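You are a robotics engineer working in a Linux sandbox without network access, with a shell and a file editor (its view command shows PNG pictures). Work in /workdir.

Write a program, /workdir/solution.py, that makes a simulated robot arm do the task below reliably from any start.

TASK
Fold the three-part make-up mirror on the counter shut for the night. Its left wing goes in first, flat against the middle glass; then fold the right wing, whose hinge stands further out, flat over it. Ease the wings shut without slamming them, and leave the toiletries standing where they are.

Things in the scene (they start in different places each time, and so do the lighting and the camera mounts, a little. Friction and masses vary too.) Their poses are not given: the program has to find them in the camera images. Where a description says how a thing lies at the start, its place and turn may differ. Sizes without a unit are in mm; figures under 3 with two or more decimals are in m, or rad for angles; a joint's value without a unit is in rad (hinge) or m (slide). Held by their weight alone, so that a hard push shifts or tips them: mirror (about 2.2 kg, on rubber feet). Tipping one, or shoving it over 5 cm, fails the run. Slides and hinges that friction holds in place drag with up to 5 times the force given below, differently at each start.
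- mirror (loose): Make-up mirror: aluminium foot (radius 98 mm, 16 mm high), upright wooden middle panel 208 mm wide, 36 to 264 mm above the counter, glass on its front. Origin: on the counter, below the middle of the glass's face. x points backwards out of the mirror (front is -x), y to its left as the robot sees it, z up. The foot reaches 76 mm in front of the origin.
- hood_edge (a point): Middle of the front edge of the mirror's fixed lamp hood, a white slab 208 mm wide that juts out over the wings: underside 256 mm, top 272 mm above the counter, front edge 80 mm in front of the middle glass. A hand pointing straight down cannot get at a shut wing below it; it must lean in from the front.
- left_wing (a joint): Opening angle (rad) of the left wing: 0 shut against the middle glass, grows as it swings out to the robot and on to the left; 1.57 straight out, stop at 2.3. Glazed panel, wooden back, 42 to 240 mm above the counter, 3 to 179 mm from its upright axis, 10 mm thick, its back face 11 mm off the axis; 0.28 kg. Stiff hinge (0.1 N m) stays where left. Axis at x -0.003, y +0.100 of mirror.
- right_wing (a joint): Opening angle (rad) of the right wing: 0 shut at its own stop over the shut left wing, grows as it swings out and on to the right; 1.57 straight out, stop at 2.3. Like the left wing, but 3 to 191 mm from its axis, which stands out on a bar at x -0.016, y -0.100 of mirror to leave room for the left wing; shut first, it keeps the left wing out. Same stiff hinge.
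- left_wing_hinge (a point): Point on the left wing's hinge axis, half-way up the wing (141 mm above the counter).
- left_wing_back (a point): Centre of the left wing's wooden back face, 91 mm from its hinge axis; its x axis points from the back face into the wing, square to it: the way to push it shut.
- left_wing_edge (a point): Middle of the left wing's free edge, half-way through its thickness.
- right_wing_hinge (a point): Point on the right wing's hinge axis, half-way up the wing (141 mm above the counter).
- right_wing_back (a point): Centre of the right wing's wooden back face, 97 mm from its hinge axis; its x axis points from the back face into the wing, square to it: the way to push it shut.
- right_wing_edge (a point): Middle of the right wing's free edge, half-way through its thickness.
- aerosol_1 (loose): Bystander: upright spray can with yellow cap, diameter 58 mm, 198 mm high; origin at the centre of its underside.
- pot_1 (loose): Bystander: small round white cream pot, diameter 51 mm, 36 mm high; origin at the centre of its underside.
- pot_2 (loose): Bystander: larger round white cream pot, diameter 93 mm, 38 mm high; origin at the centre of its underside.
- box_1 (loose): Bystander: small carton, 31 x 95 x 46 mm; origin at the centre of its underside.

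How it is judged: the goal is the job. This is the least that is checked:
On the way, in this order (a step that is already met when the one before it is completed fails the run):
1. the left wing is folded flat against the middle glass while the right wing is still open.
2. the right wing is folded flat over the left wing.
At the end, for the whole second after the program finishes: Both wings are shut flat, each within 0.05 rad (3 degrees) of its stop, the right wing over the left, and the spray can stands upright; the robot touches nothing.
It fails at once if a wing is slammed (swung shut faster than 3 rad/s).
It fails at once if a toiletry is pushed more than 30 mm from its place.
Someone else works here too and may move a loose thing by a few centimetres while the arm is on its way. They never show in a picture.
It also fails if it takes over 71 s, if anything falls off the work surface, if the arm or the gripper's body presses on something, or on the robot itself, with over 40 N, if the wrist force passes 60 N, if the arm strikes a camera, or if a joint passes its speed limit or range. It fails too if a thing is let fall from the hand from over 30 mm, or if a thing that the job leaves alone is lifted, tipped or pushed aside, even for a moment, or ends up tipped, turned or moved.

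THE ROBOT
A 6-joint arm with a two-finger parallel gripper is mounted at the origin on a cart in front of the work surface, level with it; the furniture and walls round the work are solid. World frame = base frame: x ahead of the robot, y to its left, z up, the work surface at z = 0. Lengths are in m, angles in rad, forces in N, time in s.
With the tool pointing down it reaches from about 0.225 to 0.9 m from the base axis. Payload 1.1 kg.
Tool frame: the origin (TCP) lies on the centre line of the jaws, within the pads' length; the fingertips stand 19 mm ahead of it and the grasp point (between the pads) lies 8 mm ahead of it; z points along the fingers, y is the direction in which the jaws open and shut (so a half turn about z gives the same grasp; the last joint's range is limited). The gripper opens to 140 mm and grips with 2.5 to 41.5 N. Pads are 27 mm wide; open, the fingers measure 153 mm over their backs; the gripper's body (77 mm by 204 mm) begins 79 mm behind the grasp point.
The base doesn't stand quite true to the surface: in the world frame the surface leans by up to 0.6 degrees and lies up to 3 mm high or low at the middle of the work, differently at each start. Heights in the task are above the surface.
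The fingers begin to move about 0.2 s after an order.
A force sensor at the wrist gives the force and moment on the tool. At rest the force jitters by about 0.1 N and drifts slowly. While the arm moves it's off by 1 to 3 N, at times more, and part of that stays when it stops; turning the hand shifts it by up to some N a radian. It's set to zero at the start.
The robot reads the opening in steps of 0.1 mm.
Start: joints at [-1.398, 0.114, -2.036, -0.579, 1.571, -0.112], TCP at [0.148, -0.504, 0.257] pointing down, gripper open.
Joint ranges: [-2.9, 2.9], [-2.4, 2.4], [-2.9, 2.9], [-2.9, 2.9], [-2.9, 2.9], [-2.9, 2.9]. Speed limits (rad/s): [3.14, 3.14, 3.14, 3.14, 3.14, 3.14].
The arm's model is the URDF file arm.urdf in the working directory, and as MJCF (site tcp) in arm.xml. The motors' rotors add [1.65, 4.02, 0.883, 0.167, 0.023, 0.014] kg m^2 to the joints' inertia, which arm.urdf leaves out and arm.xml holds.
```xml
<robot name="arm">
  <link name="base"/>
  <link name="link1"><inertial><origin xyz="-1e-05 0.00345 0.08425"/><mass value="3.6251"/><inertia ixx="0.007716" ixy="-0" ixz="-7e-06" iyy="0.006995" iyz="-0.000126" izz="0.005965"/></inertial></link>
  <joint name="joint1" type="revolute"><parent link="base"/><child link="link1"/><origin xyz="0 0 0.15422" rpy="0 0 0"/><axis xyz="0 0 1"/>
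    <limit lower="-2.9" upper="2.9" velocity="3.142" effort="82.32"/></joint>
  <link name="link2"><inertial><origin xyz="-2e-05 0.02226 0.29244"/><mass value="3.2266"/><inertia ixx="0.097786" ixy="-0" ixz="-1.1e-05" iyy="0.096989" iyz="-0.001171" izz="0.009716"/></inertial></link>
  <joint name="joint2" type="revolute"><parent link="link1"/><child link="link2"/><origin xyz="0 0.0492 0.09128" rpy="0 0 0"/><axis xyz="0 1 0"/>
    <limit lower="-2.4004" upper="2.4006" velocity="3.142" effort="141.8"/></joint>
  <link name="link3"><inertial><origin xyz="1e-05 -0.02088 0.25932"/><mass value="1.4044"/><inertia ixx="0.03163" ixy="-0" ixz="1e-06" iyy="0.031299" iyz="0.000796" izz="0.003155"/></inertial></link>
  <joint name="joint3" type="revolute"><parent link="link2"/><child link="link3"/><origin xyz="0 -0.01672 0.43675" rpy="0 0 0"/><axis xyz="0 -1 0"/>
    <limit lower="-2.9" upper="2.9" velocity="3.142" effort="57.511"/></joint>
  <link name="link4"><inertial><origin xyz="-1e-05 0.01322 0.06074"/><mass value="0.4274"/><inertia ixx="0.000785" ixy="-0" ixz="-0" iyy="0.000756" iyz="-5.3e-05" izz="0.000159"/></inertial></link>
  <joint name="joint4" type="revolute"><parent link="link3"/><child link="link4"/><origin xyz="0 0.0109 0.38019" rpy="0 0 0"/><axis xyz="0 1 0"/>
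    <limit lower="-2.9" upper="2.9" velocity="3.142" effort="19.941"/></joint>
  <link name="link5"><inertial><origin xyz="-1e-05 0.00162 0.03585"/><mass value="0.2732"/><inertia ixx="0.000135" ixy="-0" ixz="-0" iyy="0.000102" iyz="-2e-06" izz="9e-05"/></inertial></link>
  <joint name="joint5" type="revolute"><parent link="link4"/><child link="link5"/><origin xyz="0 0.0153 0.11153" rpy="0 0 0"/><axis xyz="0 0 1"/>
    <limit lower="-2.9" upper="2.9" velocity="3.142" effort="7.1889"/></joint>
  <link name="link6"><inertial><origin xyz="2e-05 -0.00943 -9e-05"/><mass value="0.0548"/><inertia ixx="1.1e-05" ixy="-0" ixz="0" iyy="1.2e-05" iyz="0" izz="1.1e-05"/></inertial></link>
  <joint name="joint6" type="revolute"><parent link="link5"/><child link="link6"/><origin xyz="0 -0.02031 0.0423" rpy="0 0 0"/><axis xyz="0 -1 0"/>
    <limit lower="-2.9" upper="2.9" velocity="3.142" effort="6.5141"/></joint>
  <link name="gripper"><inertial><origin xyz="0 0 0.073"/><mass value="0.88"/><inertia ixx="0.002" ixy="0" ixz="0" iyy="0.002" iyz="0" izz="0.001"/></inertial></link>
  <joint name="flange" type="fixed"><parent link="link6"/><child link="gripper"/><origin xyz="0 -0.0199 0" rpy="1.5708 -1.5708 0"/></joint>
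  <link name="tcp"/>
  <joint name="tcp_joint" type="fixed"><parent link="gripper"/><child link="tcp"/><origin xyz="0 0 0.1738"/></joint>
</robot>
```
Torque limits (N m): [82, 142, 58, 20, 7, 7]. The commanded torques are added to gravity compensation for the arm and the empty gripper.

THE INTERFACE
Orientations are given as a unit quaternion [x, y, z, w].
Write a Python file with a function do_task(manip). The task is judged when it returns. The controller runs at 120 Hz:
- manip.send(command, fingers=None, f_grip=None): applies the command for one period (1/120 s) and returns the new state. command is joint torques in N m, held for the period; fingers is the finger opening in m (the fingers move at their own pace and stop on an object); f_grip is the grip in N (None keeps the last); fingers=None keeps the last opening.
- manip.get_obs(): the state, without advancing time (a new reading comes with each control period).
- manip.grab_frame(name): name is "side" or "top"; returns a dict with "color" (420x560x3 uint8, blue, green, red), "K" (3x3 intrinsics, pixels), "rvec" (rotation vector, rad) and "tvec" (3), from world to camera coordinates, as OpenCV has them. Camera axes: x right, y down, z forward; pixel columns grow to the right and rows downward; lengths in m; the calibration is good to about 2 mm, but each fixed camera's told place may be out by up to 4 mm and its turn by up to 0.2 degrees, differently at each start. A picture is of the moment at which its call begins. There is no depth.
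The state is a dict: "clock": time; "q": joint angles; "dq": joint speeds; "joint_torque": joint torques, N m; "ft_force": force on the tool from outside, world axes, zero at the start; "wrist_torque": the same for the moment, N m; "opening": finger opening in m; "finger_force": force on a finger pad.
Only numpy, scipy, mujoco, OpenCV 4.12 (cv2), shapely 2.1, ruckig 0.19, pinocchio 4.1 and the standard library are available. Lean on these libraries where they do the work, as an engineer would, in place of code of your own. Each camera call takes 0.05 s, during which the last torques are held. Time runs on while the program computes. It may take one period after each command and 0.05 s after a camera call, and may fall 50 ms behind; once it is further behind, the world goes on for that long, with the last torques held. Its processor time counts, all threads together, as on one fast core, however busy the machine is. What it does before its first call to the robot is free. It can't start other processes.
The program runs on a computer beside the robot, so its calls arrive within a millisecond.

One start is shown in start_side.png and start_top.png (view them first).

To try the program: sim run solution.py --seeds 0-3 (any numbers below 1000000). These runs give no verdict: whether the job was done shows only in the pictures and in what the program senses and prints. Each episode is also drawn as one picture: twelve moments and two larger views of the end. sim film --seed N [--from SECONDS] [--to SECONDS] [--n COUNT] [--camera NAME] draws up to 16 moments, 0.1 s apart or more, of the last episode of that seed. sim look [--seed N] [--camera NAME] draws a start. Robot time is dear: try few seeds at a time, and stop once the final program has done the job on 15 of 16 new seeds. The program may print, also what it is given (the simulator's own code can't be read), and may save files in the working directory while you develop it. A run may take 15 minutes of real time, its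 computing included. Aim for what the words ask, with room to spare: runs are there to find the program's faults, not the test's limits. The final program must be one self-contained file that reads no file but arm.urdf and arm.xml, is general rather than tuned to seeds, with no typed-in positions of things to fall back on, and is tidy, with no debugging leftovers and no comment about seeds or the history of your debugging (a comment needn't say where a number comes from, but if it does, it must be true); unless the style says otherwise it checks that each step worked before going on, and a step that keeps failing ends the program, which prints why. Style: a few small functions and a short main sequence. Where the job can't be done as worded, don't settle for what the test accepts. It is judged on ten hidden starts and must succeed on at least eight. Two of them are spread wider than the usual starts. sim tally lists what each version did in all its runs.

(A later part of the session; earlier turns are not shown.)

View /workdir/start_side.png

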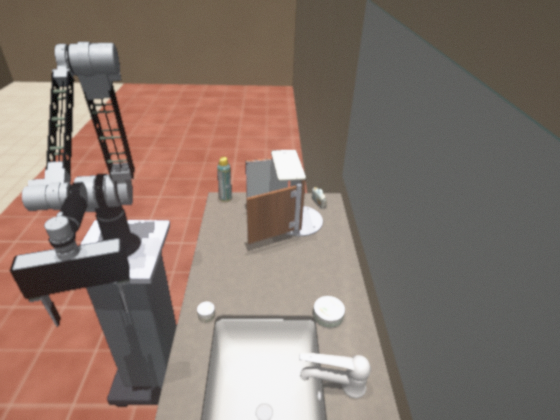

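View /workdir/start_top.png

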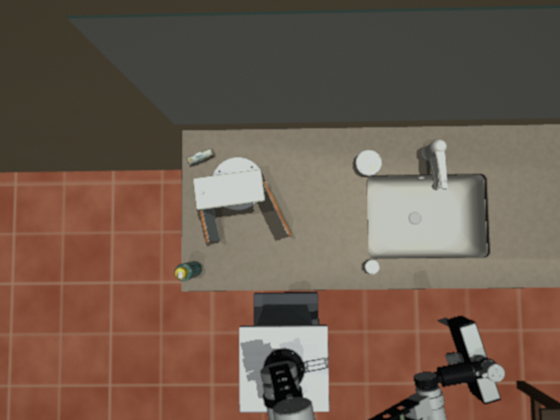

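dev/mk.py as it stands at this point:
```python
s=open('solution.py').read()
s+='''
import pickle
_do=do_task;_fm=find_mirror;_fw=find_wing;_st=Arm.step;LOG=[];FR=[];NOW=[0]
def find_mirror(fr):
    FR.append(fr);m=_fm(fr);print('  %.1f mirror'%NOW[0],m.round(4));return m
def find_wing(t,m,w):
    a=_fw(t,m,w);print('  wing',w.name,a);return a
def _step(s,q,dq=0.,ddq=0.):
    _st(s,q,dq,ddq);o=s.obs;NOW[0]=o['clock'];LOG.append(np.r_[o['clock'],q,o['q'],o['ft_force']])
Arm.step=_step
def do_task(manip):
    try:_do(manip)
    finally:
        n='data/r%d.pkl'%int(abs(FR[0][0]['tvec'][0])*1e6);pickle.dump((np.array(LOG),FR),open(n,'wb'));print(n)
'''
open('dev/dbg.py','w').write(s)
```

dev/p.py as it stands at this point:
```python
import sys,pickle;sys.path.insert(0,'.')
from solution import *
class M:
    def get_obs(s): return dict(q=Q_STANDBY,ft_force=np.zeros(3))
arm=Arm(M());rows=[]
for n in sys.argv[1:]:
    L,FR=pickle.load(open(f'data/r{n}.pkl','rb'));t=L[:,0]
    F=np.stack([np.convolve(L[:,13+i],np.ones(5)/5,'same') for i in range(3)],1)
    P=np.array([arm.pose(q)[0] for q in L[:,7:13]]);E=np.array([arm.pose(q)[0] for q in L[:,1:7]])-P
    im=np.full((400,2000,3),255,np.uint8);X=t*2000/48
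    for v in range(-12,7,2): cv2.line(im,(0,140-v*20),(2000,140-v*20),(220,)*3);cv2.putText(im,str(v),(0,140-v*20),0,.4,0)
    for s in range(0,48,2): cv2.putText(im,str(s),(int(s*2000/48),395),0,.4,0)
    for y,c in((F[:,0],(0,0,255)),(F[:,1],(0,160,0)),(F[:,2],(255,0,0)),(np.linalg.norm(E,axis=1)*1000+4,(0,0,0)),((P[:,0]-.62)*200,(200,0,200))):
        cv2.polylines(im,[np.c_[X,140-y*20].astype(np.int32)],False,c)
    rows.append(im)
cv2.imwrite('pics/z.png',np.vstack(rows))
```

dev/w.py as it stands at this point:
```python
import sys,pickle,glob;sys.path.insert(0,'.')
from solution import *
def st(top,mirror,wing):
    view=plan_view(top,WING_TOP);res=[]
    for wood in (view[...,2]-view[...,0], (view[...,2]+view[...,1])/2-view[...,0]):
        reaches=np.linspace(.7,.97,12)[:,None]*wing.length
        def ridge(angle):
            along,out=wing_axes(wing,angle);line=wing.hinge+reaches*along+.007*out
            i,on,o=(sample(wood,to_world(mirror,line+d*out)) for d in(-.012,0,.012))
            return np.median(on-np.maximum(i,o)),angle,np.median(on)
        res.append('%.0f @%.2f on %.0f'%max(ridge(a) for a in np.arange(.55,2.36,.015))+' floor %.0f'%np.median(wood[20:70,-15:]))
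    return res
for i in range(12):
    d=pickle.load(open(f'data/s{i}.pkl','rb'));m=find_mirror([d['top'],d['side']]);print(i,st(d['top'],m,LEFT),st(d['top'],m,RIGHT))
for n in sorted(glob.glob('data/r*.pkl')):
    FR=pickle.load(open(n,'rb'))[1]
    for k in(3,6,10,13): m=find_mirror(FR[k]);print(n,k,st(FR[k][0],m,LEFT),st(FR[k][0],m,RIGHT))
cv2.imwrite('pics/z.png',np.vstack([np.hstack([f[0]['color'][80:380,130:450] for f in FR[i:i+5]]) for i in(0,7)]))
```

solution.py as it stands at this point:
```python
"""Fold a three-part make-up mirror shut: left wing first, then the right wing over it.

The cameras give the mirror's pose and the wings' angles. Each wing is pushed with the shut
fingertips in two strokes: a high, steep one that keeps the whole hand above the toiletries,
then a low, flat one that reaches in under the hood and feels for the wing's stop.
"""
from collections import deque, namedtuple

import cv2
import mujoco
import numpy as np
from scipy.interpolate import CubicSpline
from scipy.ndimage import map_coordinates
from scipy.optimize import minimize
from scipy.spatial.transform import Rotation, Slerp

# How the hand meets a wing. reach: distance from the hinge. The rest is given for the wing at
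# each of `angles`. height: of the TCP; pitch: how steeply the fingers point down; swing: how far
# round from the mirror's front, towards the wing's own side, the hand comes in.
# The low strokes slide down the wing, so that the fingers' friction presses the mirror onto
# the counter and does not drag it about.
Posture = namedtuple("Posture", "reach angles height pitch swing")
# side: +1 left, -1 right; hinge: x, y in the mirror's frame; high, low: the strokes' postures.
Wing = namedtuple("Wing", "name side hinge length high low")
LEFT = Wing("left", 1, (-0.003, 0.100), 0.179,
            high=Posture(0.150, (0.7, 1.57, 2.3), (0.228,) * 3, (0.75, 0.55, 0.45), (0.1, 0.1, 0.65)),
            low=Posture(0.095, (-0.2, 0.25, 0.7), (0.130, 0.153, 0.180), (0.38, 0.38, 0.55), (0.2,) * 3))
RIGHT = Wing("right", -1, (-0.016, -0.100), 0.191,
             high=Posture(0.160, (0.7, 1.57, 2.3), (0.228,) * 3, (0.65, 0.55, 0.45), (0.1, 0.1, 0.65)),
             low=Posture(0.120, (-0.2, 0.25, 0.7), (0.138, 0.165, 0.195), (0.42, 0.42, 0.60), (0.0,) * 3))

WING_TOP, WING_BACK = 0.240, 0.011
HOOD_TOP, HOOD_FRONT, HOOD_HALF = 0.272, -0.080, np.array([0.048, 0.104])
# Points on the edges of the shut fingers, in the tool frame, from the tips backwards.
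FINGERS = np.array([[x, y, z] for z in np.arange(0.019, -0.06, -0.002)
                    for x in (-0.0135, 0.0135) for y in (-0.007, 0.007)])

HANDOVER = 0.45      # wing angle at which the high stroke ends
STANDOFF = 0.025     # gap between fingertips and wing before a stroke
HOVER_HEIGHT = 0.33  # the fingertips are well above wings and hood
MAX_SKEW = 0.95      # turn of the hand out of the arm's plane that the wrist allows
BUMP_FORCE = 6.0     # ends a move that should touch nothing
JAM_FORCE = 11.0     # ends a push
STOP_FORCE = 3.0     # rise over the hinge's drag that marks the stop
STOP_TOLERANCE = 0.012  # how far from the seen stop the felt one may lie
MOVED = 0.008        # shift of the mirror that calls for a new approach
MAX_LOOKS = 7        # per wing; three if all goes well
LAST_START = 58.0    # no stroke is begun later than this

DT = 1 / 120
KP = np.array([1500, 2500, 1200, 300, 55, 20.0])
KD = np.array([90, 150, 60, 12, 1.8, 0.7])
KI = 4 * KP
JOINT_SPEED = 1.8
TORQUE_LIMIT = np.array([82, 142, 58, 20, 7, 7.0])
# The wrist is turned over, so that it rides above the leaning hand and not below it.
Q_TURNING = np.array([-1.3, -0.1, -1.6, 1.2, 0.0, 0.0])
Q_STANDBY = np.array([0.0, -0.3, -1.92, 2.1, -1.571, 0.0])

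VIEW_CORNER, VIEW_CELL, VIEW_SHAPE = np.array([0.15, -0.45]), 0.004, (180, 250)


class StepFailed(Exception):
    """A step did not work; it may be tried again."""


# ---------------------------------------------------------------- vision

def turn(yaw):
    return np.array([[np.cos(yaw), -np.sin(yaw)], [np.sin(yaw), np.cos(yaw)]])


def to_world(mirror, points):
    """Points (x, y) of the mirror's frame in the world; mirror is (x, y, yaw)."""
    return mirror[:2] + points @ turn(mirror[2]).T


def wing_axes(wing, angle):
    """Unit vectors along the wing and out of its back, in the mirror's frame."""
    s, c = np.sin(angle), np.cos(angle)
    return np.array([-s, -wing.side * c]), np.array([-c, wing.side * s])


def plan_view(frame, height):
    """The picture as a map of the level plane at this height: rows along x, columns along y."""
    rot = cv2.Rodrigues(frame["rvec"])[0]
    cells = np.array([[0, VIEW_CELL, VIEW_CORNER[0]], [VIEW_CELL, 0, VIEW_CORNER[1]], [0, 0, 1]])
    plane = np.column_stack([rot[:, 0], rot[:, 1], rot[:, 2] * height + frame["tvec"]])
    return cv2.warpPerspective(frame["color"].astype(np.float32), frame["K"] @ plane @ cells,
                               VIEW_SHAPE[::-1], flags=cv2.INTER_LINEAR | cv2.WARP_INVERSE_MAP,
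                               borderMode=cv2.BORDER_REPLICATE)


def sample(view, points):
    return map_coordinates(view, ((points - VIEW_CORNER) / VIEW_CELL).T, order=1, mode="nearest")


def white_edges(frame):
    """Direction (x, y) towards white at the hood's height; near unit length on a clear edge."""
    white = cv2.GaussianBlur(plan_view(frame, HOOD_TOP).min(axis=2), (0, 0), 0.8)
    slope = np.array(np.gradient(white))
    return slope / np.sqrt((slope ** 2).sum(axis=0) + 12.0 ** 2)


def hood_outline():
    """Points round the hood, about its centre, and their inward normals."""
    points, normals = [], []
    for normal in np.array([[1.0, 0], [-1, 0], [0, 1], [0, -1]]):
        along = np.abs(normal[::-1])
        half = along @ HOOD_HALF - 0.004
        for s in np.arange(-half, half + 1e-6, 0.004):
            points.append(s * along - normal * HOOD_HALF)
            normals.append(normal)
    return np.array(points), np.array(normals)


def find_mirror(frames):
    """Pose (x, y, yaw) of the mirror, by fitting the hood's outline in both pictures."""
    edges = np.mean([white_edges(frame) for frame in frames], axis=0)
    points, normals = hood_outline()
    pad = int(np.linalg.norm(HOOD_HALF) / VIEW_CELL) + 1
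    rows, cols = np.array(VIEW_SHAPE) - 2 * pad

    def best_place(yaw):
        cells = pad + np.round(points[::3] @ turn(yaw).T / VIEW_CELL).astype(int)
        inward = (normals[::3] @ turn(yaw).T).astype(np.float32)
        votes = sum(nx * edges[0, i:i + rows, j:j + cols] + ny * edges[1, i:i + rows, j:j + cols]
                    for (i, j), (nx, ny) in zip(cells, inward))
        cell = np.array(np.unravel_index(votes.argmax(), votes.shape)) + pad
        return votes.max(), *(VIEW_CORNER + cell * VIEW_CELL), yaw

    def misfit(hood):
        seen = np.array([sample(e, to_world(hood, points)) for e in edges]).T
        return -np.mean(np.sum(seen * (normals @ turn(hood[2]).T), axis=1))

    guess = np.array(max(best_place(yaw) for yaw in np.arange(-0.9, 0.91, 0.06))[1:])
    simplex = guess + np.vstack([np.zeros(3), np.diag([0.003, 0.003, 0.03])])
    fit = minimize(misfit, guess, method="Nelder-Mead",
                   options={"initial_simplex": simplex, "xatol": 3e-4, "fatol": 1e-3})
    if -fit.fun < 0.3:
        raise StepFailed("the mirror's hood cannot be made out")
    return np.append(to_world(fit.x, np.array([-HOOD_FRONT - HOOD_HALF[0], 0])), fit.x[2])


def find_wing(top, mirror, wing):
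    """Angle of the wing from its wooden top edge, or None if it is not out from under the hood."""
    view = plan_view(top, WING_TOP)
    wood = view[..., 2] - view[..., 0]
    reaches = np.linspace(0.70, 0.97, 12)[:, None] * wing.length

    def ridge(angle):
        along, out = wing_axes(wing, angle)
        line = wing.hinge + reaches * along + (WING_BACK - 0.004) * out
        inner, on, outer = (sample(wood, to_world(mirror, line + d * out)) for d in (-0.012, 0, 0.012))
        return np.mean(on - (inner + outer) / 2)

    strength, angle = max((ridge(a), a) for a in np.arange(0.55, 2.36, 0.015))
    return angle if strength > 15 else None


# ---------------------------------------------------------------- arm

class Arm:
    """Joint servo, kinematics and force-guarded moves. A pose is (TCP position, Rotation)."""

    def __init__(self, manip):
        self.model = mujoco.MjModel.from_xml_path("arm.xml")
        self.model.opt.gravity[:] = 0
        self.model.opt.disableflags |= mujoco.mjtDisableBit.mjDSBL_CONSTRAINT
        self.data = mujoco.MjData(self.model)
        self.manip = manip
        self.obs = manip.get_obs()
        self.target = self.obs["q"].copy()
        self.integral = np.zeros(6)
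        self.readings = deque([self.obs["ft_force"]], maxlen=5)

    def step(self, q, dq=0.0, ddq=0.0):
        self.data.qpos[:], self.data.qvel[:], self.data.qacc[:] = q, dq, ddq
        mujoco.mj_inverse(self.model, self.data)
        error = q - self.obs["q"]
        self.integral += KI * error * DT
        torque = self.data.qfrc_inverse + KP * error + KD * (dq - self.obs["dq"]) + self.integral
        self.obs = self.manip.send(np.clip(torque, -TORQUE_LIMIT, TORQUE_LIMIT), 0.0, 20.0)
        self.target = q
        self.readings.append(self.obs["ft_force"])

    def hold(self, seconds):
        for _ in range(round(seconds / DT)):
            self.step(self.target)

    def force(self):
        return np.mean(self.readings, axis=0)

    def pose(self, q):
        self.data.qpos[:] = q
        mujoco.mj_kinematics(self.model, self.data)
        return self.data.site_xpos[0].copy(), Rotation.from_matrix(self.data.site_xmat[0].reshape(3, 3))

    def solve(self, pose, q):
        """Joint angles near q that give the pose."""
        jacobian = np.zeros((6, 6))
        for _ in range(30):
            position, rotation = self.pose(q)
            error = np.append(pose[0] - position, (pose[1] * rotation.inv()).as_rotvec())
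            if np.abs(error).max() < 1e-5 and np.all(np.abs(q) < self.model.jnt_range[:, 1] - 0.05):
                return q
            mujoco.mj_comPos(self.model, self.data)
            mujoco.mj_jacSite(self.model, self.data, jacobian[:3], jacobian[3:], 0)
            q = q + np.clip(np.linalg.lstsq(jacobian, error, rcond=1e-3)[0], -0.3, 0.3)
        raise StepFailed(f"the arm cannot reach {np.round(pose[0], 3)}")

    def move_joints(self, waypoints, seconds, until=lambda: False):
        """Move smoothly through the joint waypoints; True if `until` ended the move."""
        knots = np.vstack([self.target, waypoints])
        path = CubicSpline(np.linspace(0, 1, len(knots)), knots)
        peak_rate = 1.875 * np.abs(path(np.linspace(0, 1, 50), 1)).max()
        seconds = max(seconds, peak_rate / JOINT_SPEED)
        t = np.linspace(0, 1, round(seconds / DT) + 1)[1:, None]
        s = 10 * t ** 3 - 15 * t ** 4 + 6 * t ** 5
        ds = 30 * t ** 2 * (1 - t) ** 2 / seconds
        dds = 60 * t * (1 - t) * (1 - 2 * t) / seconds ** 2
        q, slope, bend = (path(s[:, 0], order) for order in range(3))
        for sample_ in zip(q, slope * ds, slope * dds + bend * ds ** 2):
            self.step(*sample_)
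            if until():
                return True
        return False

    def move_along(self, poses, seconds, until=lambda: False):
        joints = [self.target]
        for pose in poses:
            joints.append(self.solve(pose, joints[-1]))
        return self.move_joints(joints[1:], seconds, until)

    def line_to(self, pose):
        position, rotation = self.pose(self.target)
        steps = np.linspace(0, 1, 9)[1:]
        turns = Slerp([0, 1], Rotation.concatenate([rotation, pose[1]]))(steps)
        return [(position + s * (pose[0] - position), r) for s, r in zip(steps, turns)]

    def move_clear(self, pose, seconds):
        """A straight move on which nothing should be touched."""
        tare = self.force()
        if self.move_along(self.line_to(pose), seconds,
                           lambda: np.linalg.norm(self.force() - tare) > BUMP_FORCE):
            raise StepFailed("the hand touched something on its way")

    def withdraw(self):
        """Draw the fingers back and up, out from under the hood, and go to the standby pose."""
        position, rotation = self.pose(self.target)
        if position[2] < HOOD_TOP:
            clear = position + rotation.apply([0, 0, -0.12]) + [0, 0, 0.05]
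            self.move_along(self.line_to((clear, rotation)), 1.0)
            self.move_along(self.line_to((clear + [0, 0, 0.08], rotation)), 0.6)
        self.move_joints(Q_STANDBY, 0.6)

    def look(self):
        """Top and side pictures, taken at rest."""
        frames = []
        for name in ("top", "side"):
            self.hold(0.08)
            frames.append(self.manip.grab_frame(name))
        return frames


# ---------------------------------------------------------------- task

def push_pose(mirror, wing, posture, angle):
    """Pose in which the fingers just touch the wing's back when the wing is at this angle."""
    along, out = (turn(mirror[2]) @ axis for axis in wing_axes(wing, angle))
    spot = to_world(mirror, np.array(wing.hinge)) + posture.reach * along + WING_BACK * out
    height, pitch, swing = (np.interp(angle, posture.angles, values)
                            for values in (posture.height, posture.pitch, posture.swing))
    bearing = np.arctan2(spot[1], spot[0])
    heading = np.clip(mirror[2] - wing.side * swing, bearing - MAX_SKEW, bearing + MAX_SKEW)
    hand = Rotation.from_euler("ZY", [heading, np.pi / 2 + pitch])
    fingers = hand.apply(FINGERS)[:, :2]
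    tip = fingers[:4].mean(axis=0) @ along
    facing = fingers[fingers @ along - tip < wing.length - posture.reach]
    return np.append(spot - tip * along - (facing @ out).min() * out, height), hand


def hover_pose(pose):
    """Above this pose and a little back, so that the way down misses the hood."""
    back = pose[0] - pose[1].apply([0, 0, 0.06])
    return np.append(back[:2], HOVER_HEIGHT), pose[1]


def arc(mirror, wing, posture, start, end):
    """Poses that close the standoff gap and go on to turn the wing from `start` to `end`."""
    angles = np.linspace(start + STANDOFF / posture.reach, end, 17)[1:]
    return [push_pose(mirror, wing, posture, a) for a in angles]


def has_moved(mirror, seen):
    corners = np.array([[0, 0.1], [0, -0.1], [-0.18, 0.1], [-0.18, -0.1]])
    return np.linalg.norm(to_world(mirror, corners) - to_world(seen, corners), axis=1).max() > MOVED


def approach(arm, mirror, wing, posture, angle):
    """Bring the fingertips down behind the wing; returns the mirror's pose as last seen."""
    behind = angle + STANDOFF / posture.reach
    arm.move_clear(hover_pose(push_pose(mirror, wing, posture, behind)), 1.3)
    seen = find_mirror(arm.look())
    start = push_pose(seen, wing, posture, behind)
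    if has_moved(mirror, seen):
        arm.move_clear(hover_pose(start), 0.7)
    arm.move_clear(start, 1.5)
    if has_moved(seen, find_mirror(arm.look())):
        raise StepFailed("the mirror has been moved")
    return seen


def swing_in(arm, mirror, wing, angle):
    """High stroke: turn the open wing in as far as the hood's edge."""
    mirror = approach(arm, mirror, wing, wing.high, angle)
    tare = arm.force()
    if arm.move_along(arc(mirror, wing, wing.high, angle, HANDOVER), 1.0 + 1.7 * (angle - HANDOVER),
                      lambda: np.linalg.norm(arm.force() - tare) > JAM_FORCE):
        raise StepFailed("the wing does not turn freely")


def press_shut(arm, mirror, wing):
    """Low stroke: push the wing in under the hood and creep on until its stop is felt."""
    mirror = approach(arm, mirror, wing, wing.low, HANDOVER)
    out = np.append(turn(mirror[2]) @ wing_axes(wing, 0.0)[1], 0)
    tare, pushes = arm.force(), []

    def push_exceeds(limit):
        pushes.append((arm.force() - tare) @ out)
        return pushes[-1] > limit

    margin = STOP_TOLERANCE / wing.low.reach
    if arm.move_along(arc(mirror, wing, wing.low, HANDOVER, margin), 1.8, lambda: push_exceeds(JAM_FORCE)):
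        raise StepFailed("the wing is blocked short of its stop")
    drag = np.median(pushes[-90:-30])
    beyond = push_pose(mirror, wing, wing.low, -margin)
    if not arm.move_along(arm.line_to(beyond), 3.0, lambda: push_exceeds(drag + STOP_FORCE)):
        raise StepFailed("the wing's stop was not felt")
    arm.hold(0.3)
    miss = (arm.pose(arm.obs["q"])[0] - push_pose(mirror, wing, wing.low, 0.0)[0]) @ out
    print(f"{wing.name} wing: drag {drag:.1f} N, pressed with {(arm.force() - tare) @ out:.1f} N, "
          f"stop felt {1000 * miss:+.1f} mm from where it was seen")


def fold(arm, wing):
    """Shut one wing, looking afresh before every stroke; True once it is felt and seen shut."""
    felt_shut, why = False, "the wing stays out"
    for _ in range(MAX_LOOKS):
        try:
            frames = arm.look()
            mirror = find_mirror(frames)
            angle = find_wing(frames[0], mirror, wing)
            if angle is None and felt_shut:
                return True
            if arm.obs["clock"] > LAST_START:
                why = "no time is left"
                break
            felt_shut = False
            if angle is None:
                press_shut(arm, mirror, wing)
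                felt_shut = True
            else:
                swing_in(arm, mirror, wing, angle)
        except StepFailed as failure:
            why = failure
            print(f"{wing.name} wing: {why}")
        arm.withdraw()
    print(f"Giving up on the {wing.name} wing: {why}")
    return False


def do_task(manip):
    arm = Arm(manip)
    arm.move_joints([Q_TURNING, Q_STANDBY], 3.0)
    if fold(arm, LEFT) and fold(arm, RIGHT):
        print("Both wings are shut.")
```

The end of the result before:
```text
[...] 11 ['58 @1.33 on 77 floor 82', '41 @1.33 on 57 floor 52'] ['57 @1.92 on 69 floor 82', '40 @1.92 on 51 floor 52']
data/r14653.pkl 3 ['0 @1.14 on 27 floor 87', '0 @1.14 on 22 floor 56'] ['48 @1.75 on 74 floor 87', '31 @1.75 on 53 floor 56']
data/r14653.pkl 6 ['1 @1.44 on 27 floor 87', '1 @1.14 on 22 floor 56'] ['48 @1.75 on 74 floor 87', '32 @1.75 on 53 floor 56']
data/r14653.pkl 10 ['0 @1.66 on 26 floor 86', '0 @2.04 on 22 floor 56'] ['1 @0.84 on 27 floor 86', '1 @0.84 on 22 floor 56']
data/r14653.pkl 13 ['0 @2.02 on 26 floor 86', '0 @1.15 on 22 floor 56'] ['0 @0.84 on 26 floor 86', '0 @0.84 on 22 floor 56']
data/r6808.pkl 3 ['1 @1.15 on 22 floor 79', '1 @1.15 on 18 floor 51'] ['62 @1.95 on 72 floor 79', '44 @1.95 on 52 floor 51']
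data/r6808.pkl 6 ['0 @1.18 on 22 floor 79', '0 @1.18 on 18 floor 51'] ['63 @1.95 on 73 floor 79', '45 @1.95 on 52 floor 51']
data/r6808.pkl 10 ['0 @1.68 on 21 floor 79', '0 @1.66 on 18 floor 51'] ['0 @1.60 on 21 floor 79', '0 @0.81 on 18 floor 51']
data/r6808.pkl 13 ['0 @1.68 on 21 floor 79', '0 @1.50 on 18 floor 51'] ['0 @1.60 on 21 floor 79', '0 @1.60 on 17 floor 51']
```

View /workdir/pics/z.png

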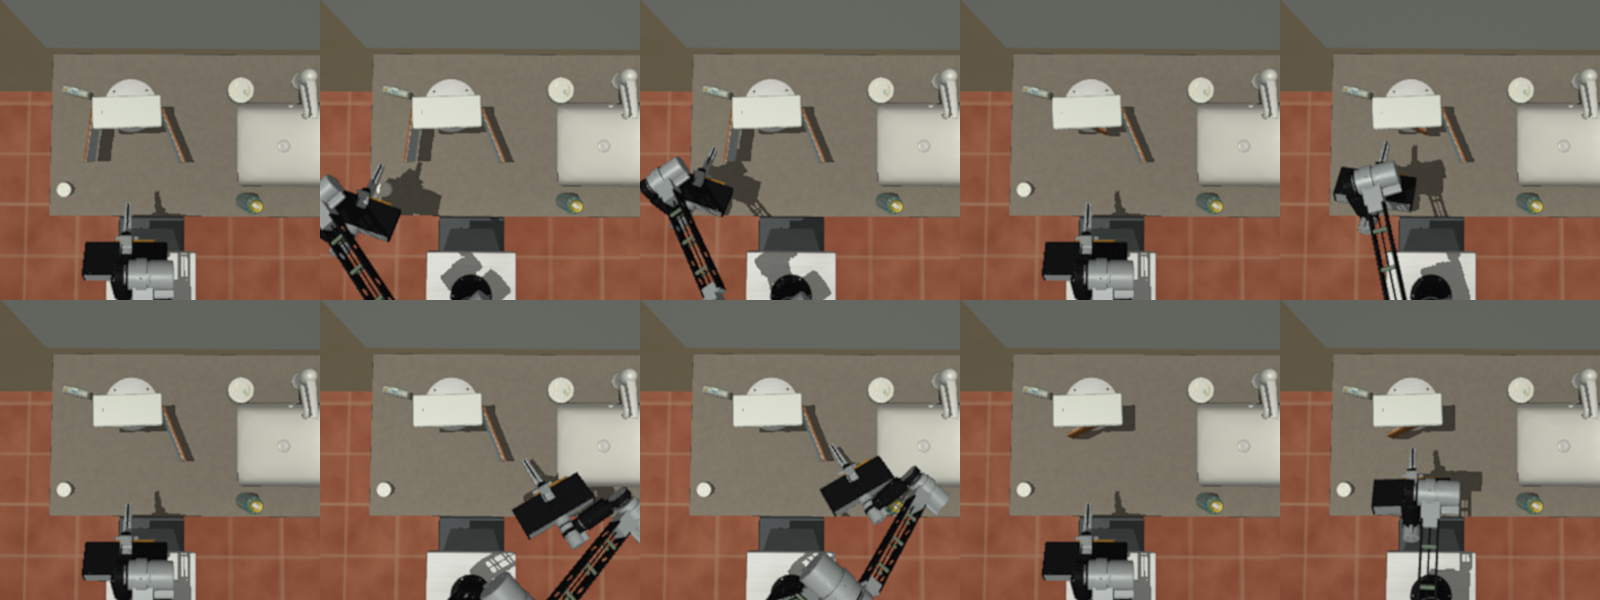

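```bash
cd /workdir; python - <<'E'
s=open('solution.py').read()
s=s.replace("np.linspace(0.70, 0.97, 12)","np.linspace(0.35, 0.97, 24)")
s=s.replace("return np.mean(on - (inner + outer) / 2)","return np.mean(np.maximum(on - np.maximum(inner, outer), 0))")
s=s.replace("np.arange(0.55, 2.36, 0.015))","np.arange(0.35, 2.36, 0.02))").replace("if strength > 15 else","if strength > 5 else")
s=s.replace("for sample_ in zip","for setpoint in zip").replace("self.step(*sample_)","self.step(*setpoint)")
s=s.replace("STANDOFF = 0.025 ","TUCKED = 0.60        # below this wing angle the low stroke can take over\nRIGHT_CLEAR = 1.3    # the right wing must be this far open to let the left one and the hand by\nSTANDOFF = 0.025 ")
s=s.replace("LAST_START = 58.0 ","LAST_START = 60.0 ")
a=s.index("def fold(")
s=s[:a]+'''def survey(arm, wing):
    """The mirror's pose and this wing's angle, which is None when the hood hides the wing."""
    frames = arm.look()
    mirror = find_mirror(frames)
    if wing is LEFT and (find_wing(frames[0], mirror, RIGHT) or 0) < RIGHT_CLEAR:
        raise StepFailed("the right wing is not seen to be open")
    return mirror, find_wing(frames[0], mirror, wing)


def fold(arm, wing):
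    """Shut one wing, looking afresh before every stroke; True once it is felt and seen shut."""
    was_seen, felt_shut, why = False, False, "it stays out"
    for _ in range(MAX_LOOKS):
        try:
            mirror, angle = survey(arm, wing)
            if angle is None and felt_shut:
                return True
            if arm.obs["clock"] > LAST_START:
                why = "no time is left"
                break
            was_seen, felt_shut = was_seen or angle is not None, False
            if not was_seen:
                raise StepFailed("it cannot be made out")
            if angle is not None and angle > TUCKED:
                swing_in(arm, mirror, wing, angle)
            else:
                press_shut(arm, mirror, wing)
                felt_shut = True
        except StepFailed as failure:
            why = failure
            print(f"{wing.name} wing: {why}")
        arm.withdraw()
    print(f"Giving up on the {wing.name} wing: {why}")
    return False


def do_task(manip):
    arm = Arm(manip)
    arm.move_joints([Q_TURNING, Q_STANDBY], 3.0)
    if fold(arm, LEFT) and fold(arm, RIGHT):
        print("Both wings are shut.")
'''
open('solution.py','w').write(s)
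E
cat > dev/w.py <<'E'
import sys,pickle,glob;sys.path.insert(0,'.')
src=open('solution.py').read().replace("return angle if strength > 5 else None","return '%.0f@%.2f'%(strength,angle)");exec(src)
for i in range(12):
    d=pickle.load(open(f'data/s{i}.pkl','rb'));m=find_mirror([d['top'],d['side']]);print(i,[find_wing(d['top'],m,w) for w in(LEFT,RIGHT)])
for n in sorted(glob.glob('data/r*.pkl')):
    FR=pickle.load(open(n,'rb'))[1]
    print(n,[[find_wing(FR[k][0],find_mirror(FR[k]),w) for w in(LEFT,RIGHT)] for k in(3,6,10,-1)])
E
python dev/w.py; python dev/mk.py; sim run dev/dbg.py --seeds 0,6,7,10
```

```text
0 ['48@1.73', '57@1.95']
1 ['53@1.47', '45@1.75']
2 ['56@1.61', '67@1.87']
3 ['36@1.31', '38@1.77']
4 ['56@1.63', '57@1.75']
5 ['52@1.29', '51@1.75']
6 ['51@1.83', '50@1.85']
7 ['33@1.43', '42@1.91']
8 ['58@1.81', '58@1.73']
9 ['47@1.69', '46@1.93']
10 ['50@1.55', '47@1.69']
11 ['48@1.33', '55@1.93']
data/r14653.pkl [['8@0.49', '47@1.75'], ['1@0.59', '46@1.75'], ['2@0.77', '25@0.47'], ['0@0.51', '0@1.31']]
data/r6808.pkl [['10@0.47', '59@1.95'], ['0@0.41', '58@1.95'], ['2@0.73', '14@0.45'], ['0@0.41', '0@1.13']]
seed 0: ran (45.15 s)
  peaks (forces smoothed over 0.04 s; joint_speed as a share of its limit): {'wrist_N': 13.33, 'joint_speed': 0.51}
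  printed:
      4.8 mirror [0.6589 0.0776 0.032 ]
      wing right 1.9500000000000015
      wing left 1.7300000000000013
      6.7 mirror [0.6589 0.0775 0.0324]
      8.5 mirror [0.6589 0.0776 0.0322]
      14.2 mirror [0.6584 0.0772 0.0431]
      wing right 1.9500000000000015
      wing left 0.4700000000000001
      15.7 mirror [0.6584 0.0772 0.0428]
      17.5 mirror [0.6584 0.0772 0.0426]
    left wing: drag 4.6 N, pressed with 10.0 N, stop felt -2.5 mm from where it was seen
      23.7 mirror [0.6584 0.0772 0.0429]
      wing right 1.9500000000000015
      wing left None
      24.0 mirror [0.6584 0.0772 0.0427]
      wing right 1.9500000000000015
      26.5 mirror [0.6584 0.0772 0.0426]
      28.2 mirror [0.6583 0.0772 0.0427]
      34.2 mirror [0.6584 0.0772 0.0427]
      wing right 0.45000000000000007
      35.8 mirror [0.6584 0.0772 0.0431]
      37.6 mirror [0.6584 0.0772 0.0432]
    right wing: drag 1.0 N, pressed with 6.7 N, stop felt -1.7 mm from where it was seen
      43.8 mirror [0.6584 0.0771 0.0425]
      wing right None
    Both wings are shut.
    data/r6808.pkl
seed 6: ran (44.83 s)
  peaks (forces smoothed over 0.04 s; joint_speed as a share of its limit): {'wrist_N': 13.52, 'joint_speed': 0.53}
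  printed:
      4.8 mirror [ 0.6078 -0.0351  0.0214]
      wing right 1.8500000000000014
      wing left 1.8300000000000014
      6.4 mirror [ 0.6078 -0.0344  0.0215]
      8.2 mirror [ 0.6079 -0.0344  0.0208]
      14.0 mirror [ 0.6079 -0.0364  0.0221]
      wing right 1.8300000000000014
      wing left None
      15.6 mirror [ 0.6079 -0.0363  0.0224]
      17.3 mirror [ 0.6078 -0.0363  0.0219]
    left wing: drag 2.8 N, pressed with 8.0 N, stop felt -0.4 mm from where it was seen
      23.4 mirror [ 0.6078 -0.0363  0.0217]
      wing right 1.8300000000000014
      wing left None
      23.7 mirror [ 0.6078 -0.0363  0.0222]
      wing right 1.8300000000000014
      26.4 mirror [ 0.6078 -0.0363  0.0219]
      28.2 mirror [ 0.6078 -0.0363  0.0219]
      34.0 mirror [ 0.6074 -0.0367  0.0177]
      wing right 0.45000000000000007
      35.6 mirror [ 0.6074 -0.0367  0.0173]
      37.3 mirror [ 0.6075 -0.0366  0.0185]
    right wing: drag 3.5 N, pressed with 9.8 N, stop felt -0.5 mm from where it was seen
      43.5 mirror [ 0.6079 -0.0363  0.022 ]
      wing right None
    Both wings are shut.
    data/r38550.pkl
seed 7: ran (44.14 s)
  peaks (forces smoothed over 0.04 s; joint_speed as a share of its limit): {'wrist_N': 12.72, 'joint_speed': 0.58}
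  printed:
      4.8 mirror [ 0.6549 -0.0084 -0.3822]
      wing right 1.9100000000000015
      wing left 1.430000000000001
      6.7 mirror [ 0.6547 -0.0085 -0.3842]
      8.5 mirror [ 0.6547 -0.0084 -0.3837]
      13.6 mirror [ 0.6547 -0.0086 -0.3843]
      wing right 1.9100000000000015
      wing left 0.4700000000000001
      15.2 mirror [ 0.6547 -0.0086 -0.3842]
      17.0 mirror [ 0.6547 -0.0086 -0.3842]
    left wing: drag 3.9 N, pressed with 9.5 N, stop felt -3.8 mm from where it was seen
      23.6 mirror [ 0.6549 -0.0084 -0.3815]
      wing right 1.9100000000000015
      wing left None
      23.8 mirror [ 0.6549 -0.0084 -0.3817]
      wing right 1.9100000000000015
      25.4 mirror [ 0.6549 -0.0084 -0.3815]
      27.2 mirror [ 0.6549 -0.0084 -0.3817]
      33.1 mirror [ 0.655  -0.0083 -0.3813]
      wing right 0.45000000000000007
      34.7 mirror [ 0.655  -0.0082 -0.3813]
      36.5 mirror [ 0.655  -0.0083 -0.3813]
    right wing: drag 1.2 N, pressed with 7.6 N, stop felt -2.9 mm from where it was seen
      42.8 mirror [ 0.655  -0.0082 -0.3811]
      wing right None
    Both wings are shut.
    data/r34686.pkl
seed 10: ran (44.16 s)
  peaks (forces smoothed over 0.04 s; joint_speed as a share of its limit): {'wrist_N': 12.26, 'joint_speed': 0.53}
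  printed:
      4.8 mirror [ 0.6021 -0.097  -0.1751]
      wing right 1.6900000000000013
      wing left 1.5500000000000012
      6.4 mirror [ 0.6022 -0.0969 -0.1749]
      8.2 mirror [ 0.6021 -0.0969 -0.1751]
      13.5 mirror [ 0.602  -0.0973 -0.1782]
      wing right 1.6900000000000013
      wing left 0.4700000000000001
      15.1 mirror [ 0.602  -0.0973 -0.1795]
      16.8 mirror [ 0.602  -0.0973 -0.1778]
    left wing: drag 3.4 N, pressed with 8.9 N, stop felt -4.0 mm from where it was seen
      23.2 mirror [ 0.6019 -0.0975 -0.1776]
      wing right 1.6900000000000013
      wing left None
      23.4 mirror [ 0.6019 -0.0975 -0.1773]
      wing right 1.6900000000000013
      25.8 mirror [ 0.6019 -0.0974 -0.1773]
      27.6 mirror [ 0.6019 -0.0975 -0.1775]
      33.1 mirror [ 0.6021 -0.0973 -0.1731]
      wing right 0.45000000000000007
      34.7 mirror [ 0.602  -0.0973 -0.1732]
      36.5 mirror [ 0.602  -0.0972 -0.1731]
    right wing: drag 1.7 N, pressed with 7.5 N, stop felt -3.5 mm from where it was seen
      42.8 mirror [ 0.6021 -0.0973 -0.1758]
      wing right None
    Both wings are shut.
    data/r23930.pkl
seed 0 drawn, picture: /workdir/pics/film_19_0.png
seed 6 drawn, picture: /workdir/pics/film_19_6.png
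seed 7 drawn, picture: /workdir/pics/film_19_7.png
seed 10 drawn, picture: /workdir/pics/film_19_10.png
4 run
```

```bash
cd /workdir; python dev/p.py 6808 38550 23930
python - <<'E'
import pickle,cv2,numpy as np
rows=[]
for n in(6808,38550,34686,23930):
    FR=pickle.load(open(f'data/r{n}.pkl','rb'))[1]
    rows.append(np.vstack([cv2.resize(FR[k][1]['color'][140:280,230:360],None,fx=3.5,fy=3.5,interpolation=cv2.INTER_CUBIC) for k in(6,-1)]))
cv2.imwrite('pics/r.png',np.hstack(rows))
E
```

View /workdir/pics/z.png

View /workdir/pics/r.png

View /workdir/pics/film_19_10.png

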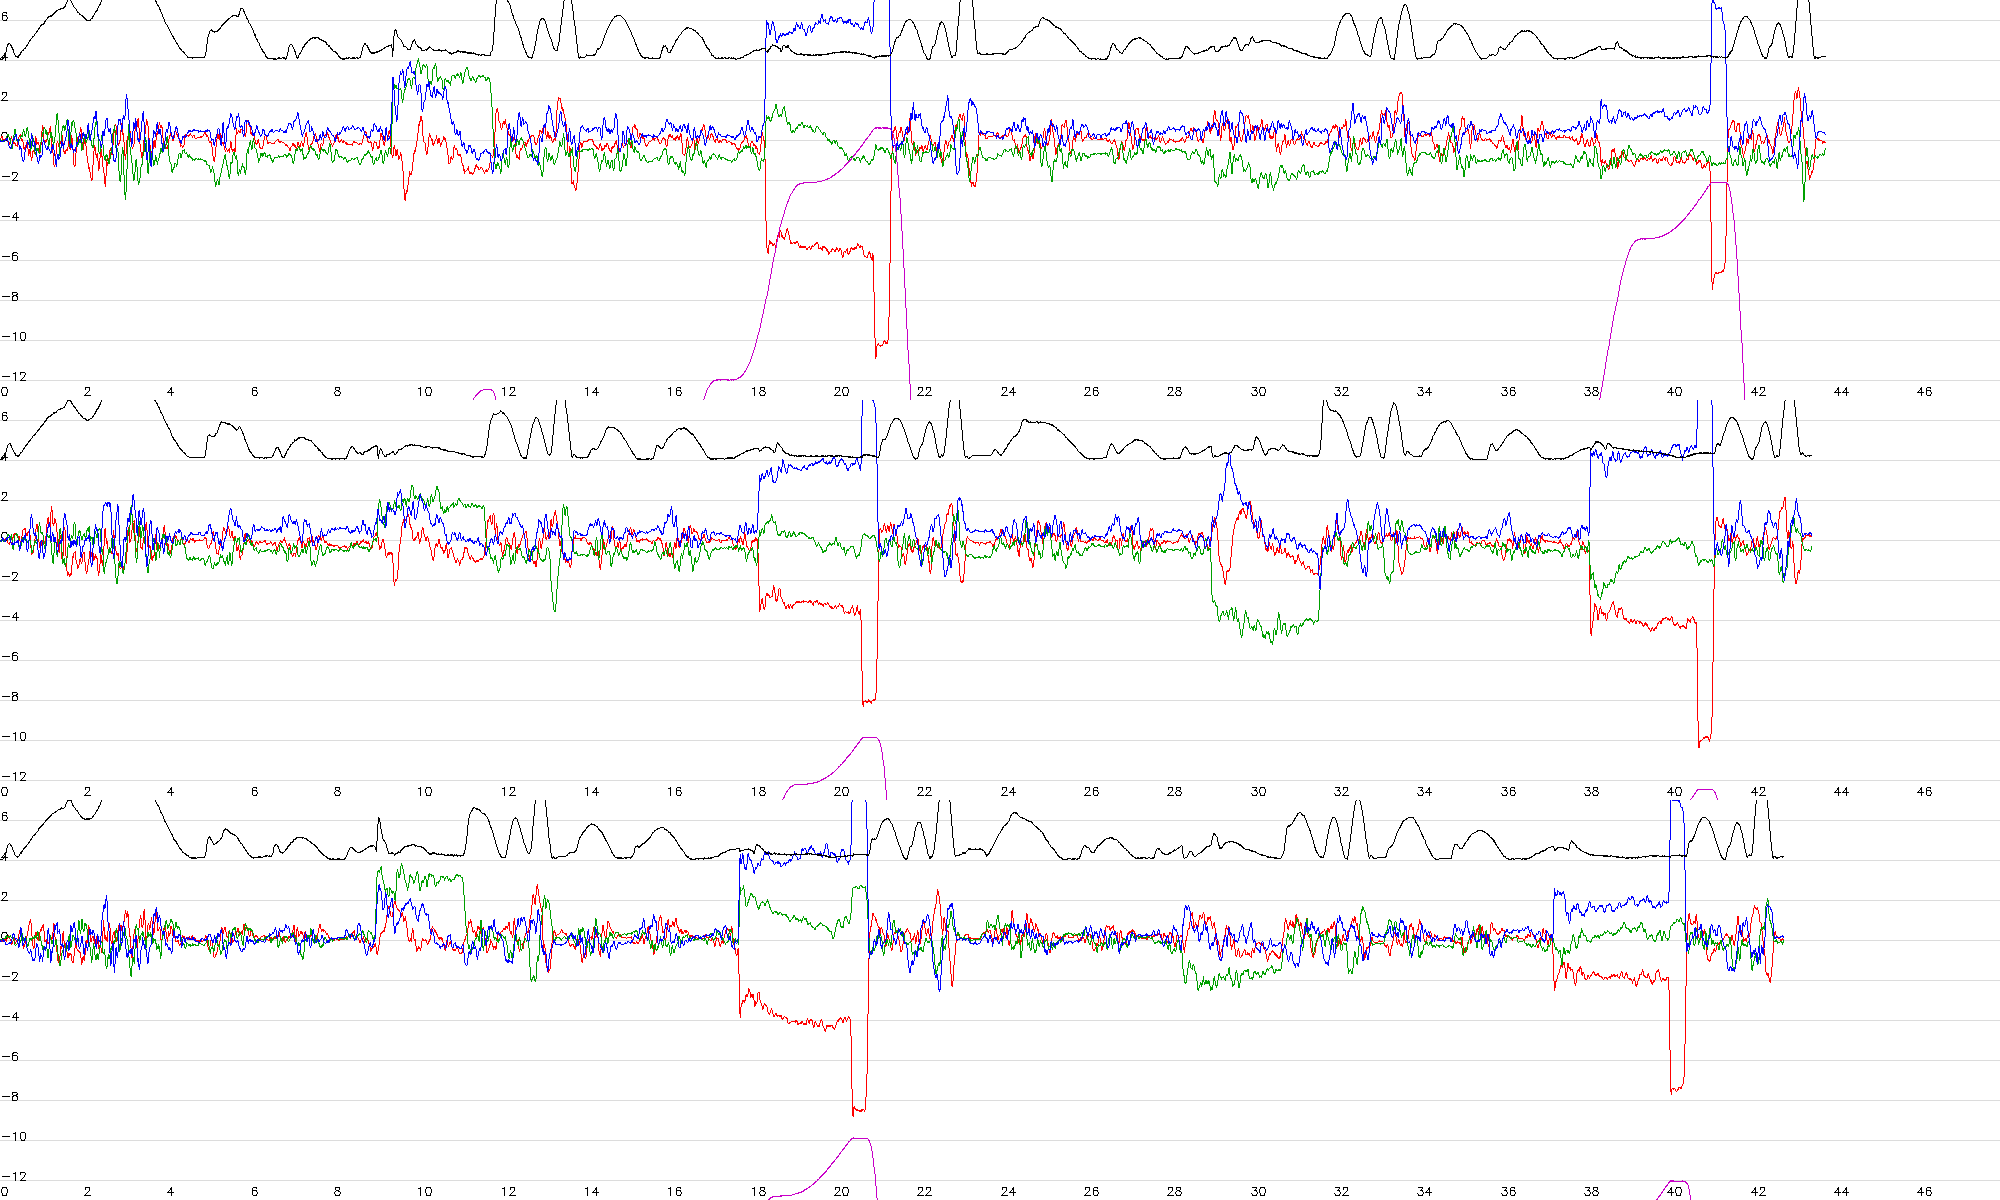

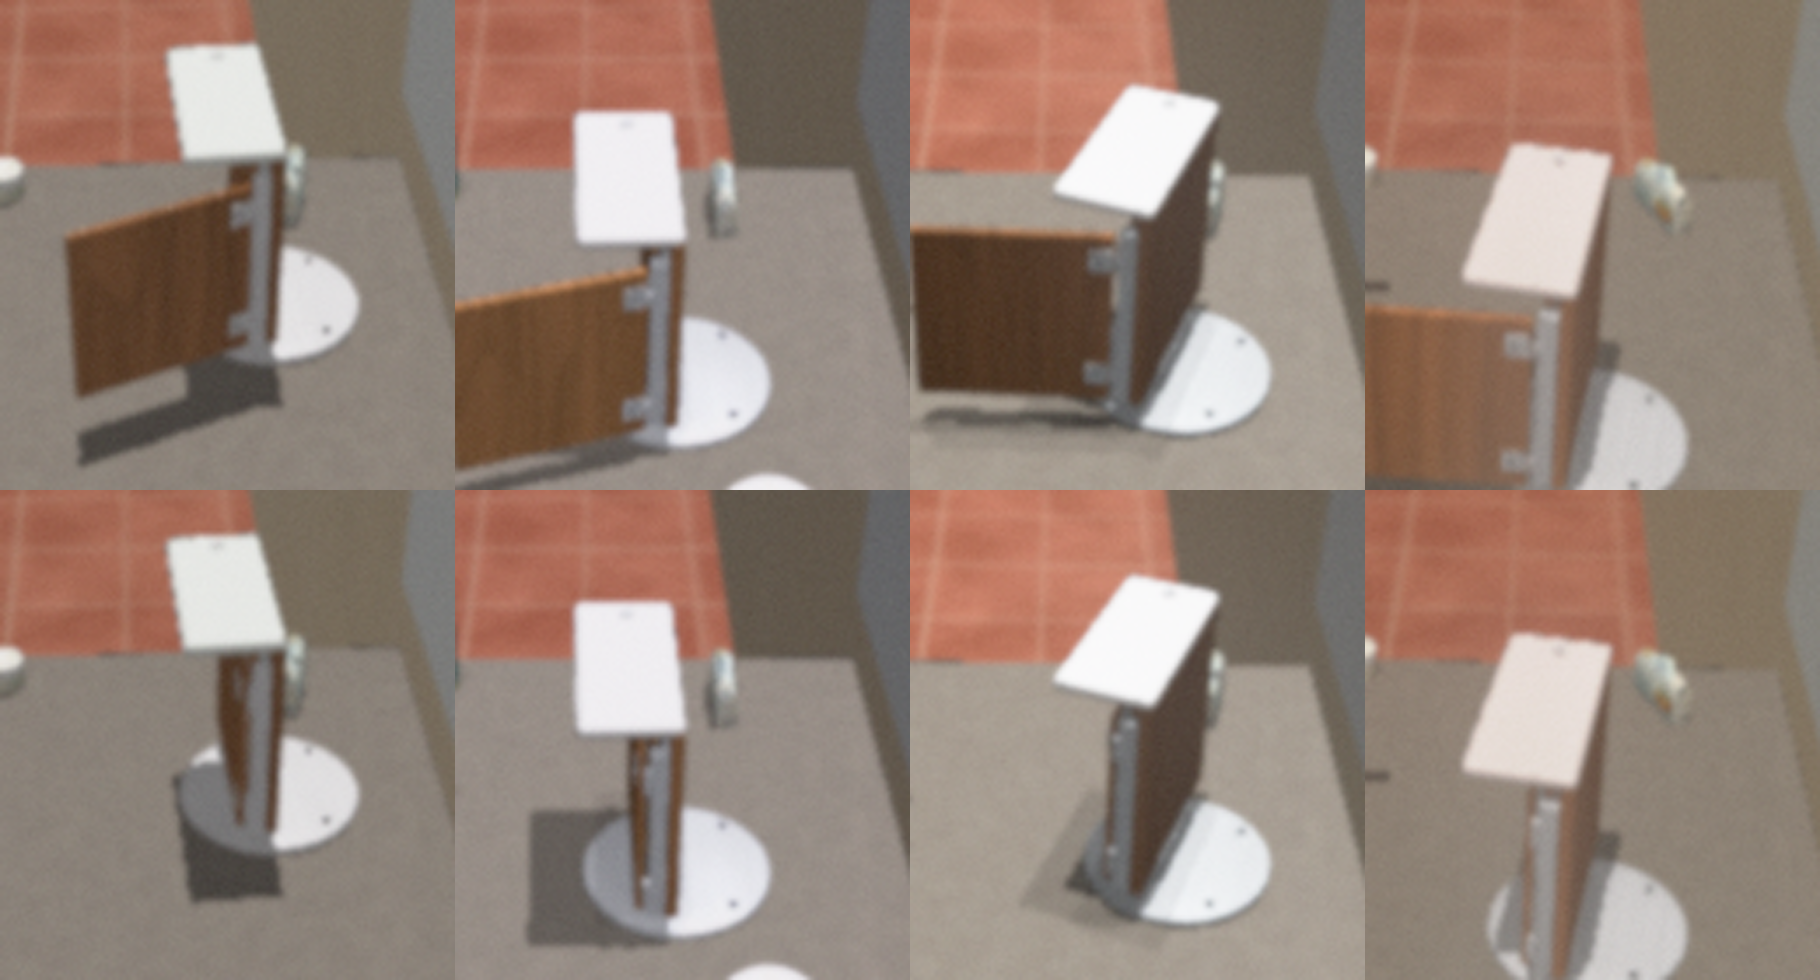

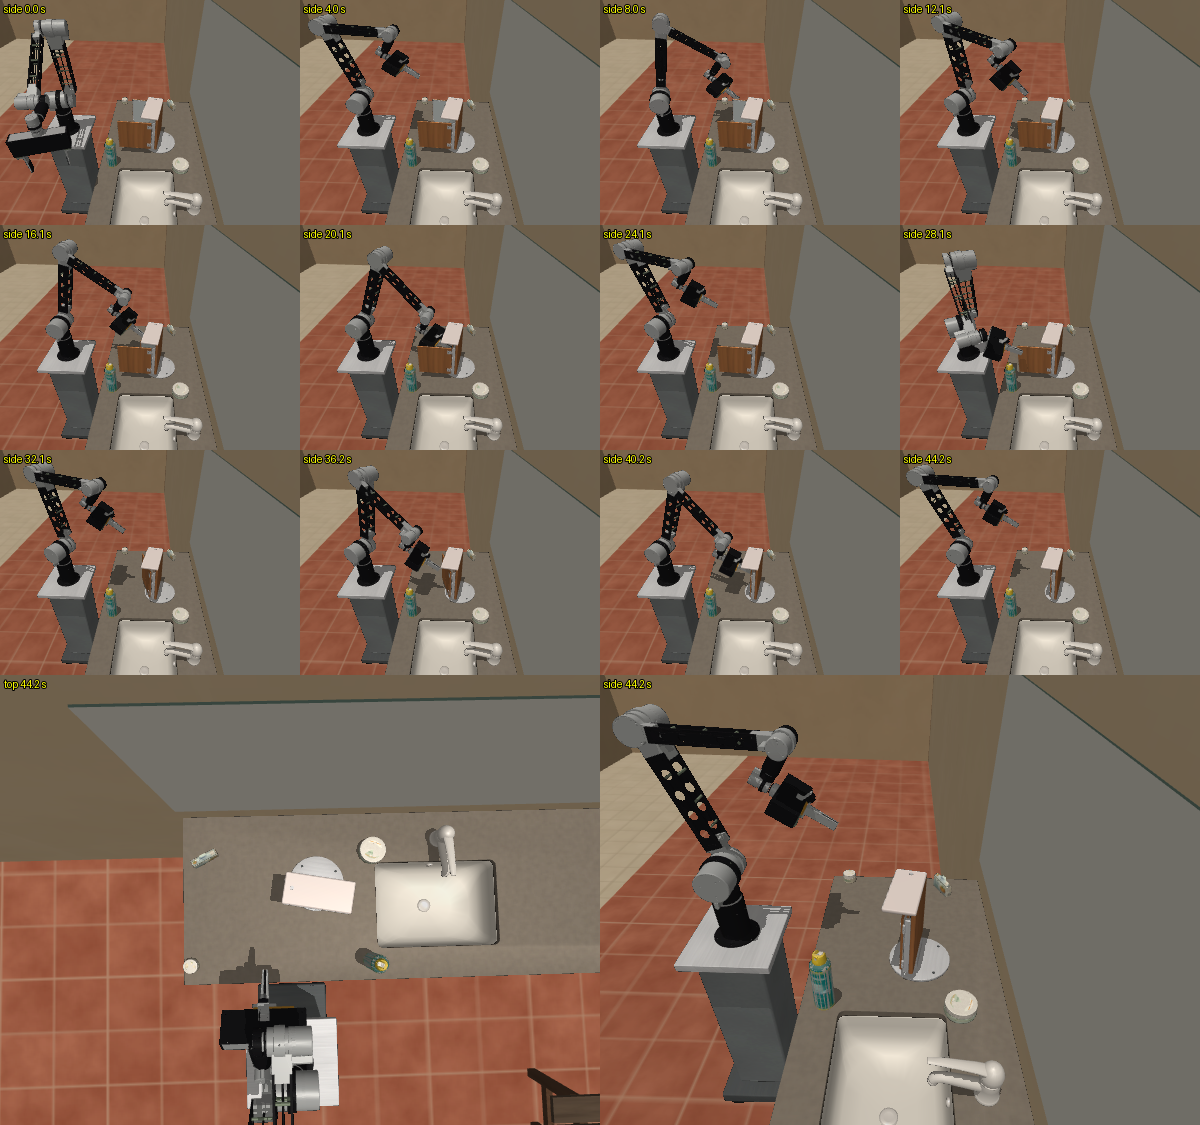

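```bash
cd /workdir; python - <<'E'
s=open('solution.py').read()
s=s.replace("if strength > 5 else","if strength > 10 else")
a=s.index("    arm.hold(0.3)");b=s.index("def survey")
s=s[:a]+'''    arm.hold(0.3)
    if not push_exceeds(drag + STOP_FORCE / 2):
        raise StepFailed("the wing gave way again, so that was not its stop")
    miss = (arm.pose(arm.obs["q"])[0] - push_pose(mirror, wing, wing.low, 0.0)[0]) @ out
    print(f"{wing.name} wing: shut with {pushes[-1]:.1f} N against a drag of {drag:.1f} N, "
          f"{1000 * miss:+.1f} mm from where its stop was seen")


'''+s[b:]
s=s.replace("""    if has_moved(mirror, seen):
""","""    if has_moved(mirror, seen):
        print("The mirror has been moved; following it.")
""")
open('solution.py','w').write(s)
E
python dev/mk.py; cp dev/dbg.py dev/inj.py; cat >> dev/inj.py <<'E'
_fm2=find_mirror;N=[0]
def find_mirror(fr):
    m=_fm2(fr);N[0]+=1
    return m+[0,-.033,0] if N[0]==2 else m
E
sim run dev/inj.py --seeds 8 | grep -v "  wing"
```

```text
seed 8: ran (50.66 s)
  peaks (forces smoothed over 0.04 s; joint_speed as a share of its limit): {'wrist_N': 13.57, 'joint_speed': 0.57}
  printed:
      4.8 mirror [0.6567 0.0624 0.155 ]
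      6.5 mirror [0.6567 0.0624 0.1549]
    The mirror has been moved; following it.
    left wing: the hand touched something on its way
      10.9 mirror [0.657  0.0625 0.1526]
      12.5 mirror [0.657  0.0625 0.1525]
      14.2 mirror [0.657  0.0624 0.1541]
      20.0 mirror [0.6565 0.0624 0.149 ]
      21.5 mirror [0.6565 0.0623 0.1483]
      23.3 mirror [0.6564 0.0623 0.1471]
    left wing: shut with 7.0 N against a drag of 1.3 N, -3.6 mm from where its stop was seen
      29.6 mirror [0.6568 0.0624 0.1506]
      29.9 mirror [0.6568 0.0625 0.1511]
      32.2 mirror [0.6568 0.0624 0.1508]
      34.0 mirror [0.6569 0.0624 0.1513]
      39.6 mirror [0.6562 0.0623 0.1462]
      41.2 mirror [0.6562 0.0623 0.1467]
      43.0 mirror [0.6562 0.0623 0.1466]
    right wing: shut with 10.1 N against a drag of 3.0 N, -3.5 mm from where its stop was seen
      49.3 mirror [0.6567 0.0626 0.1482]
    Both wings are shut.
    data/r12053.pkl
seed 8 drawn, picture: /workdir/pics/film_20_8.png
1 run
```

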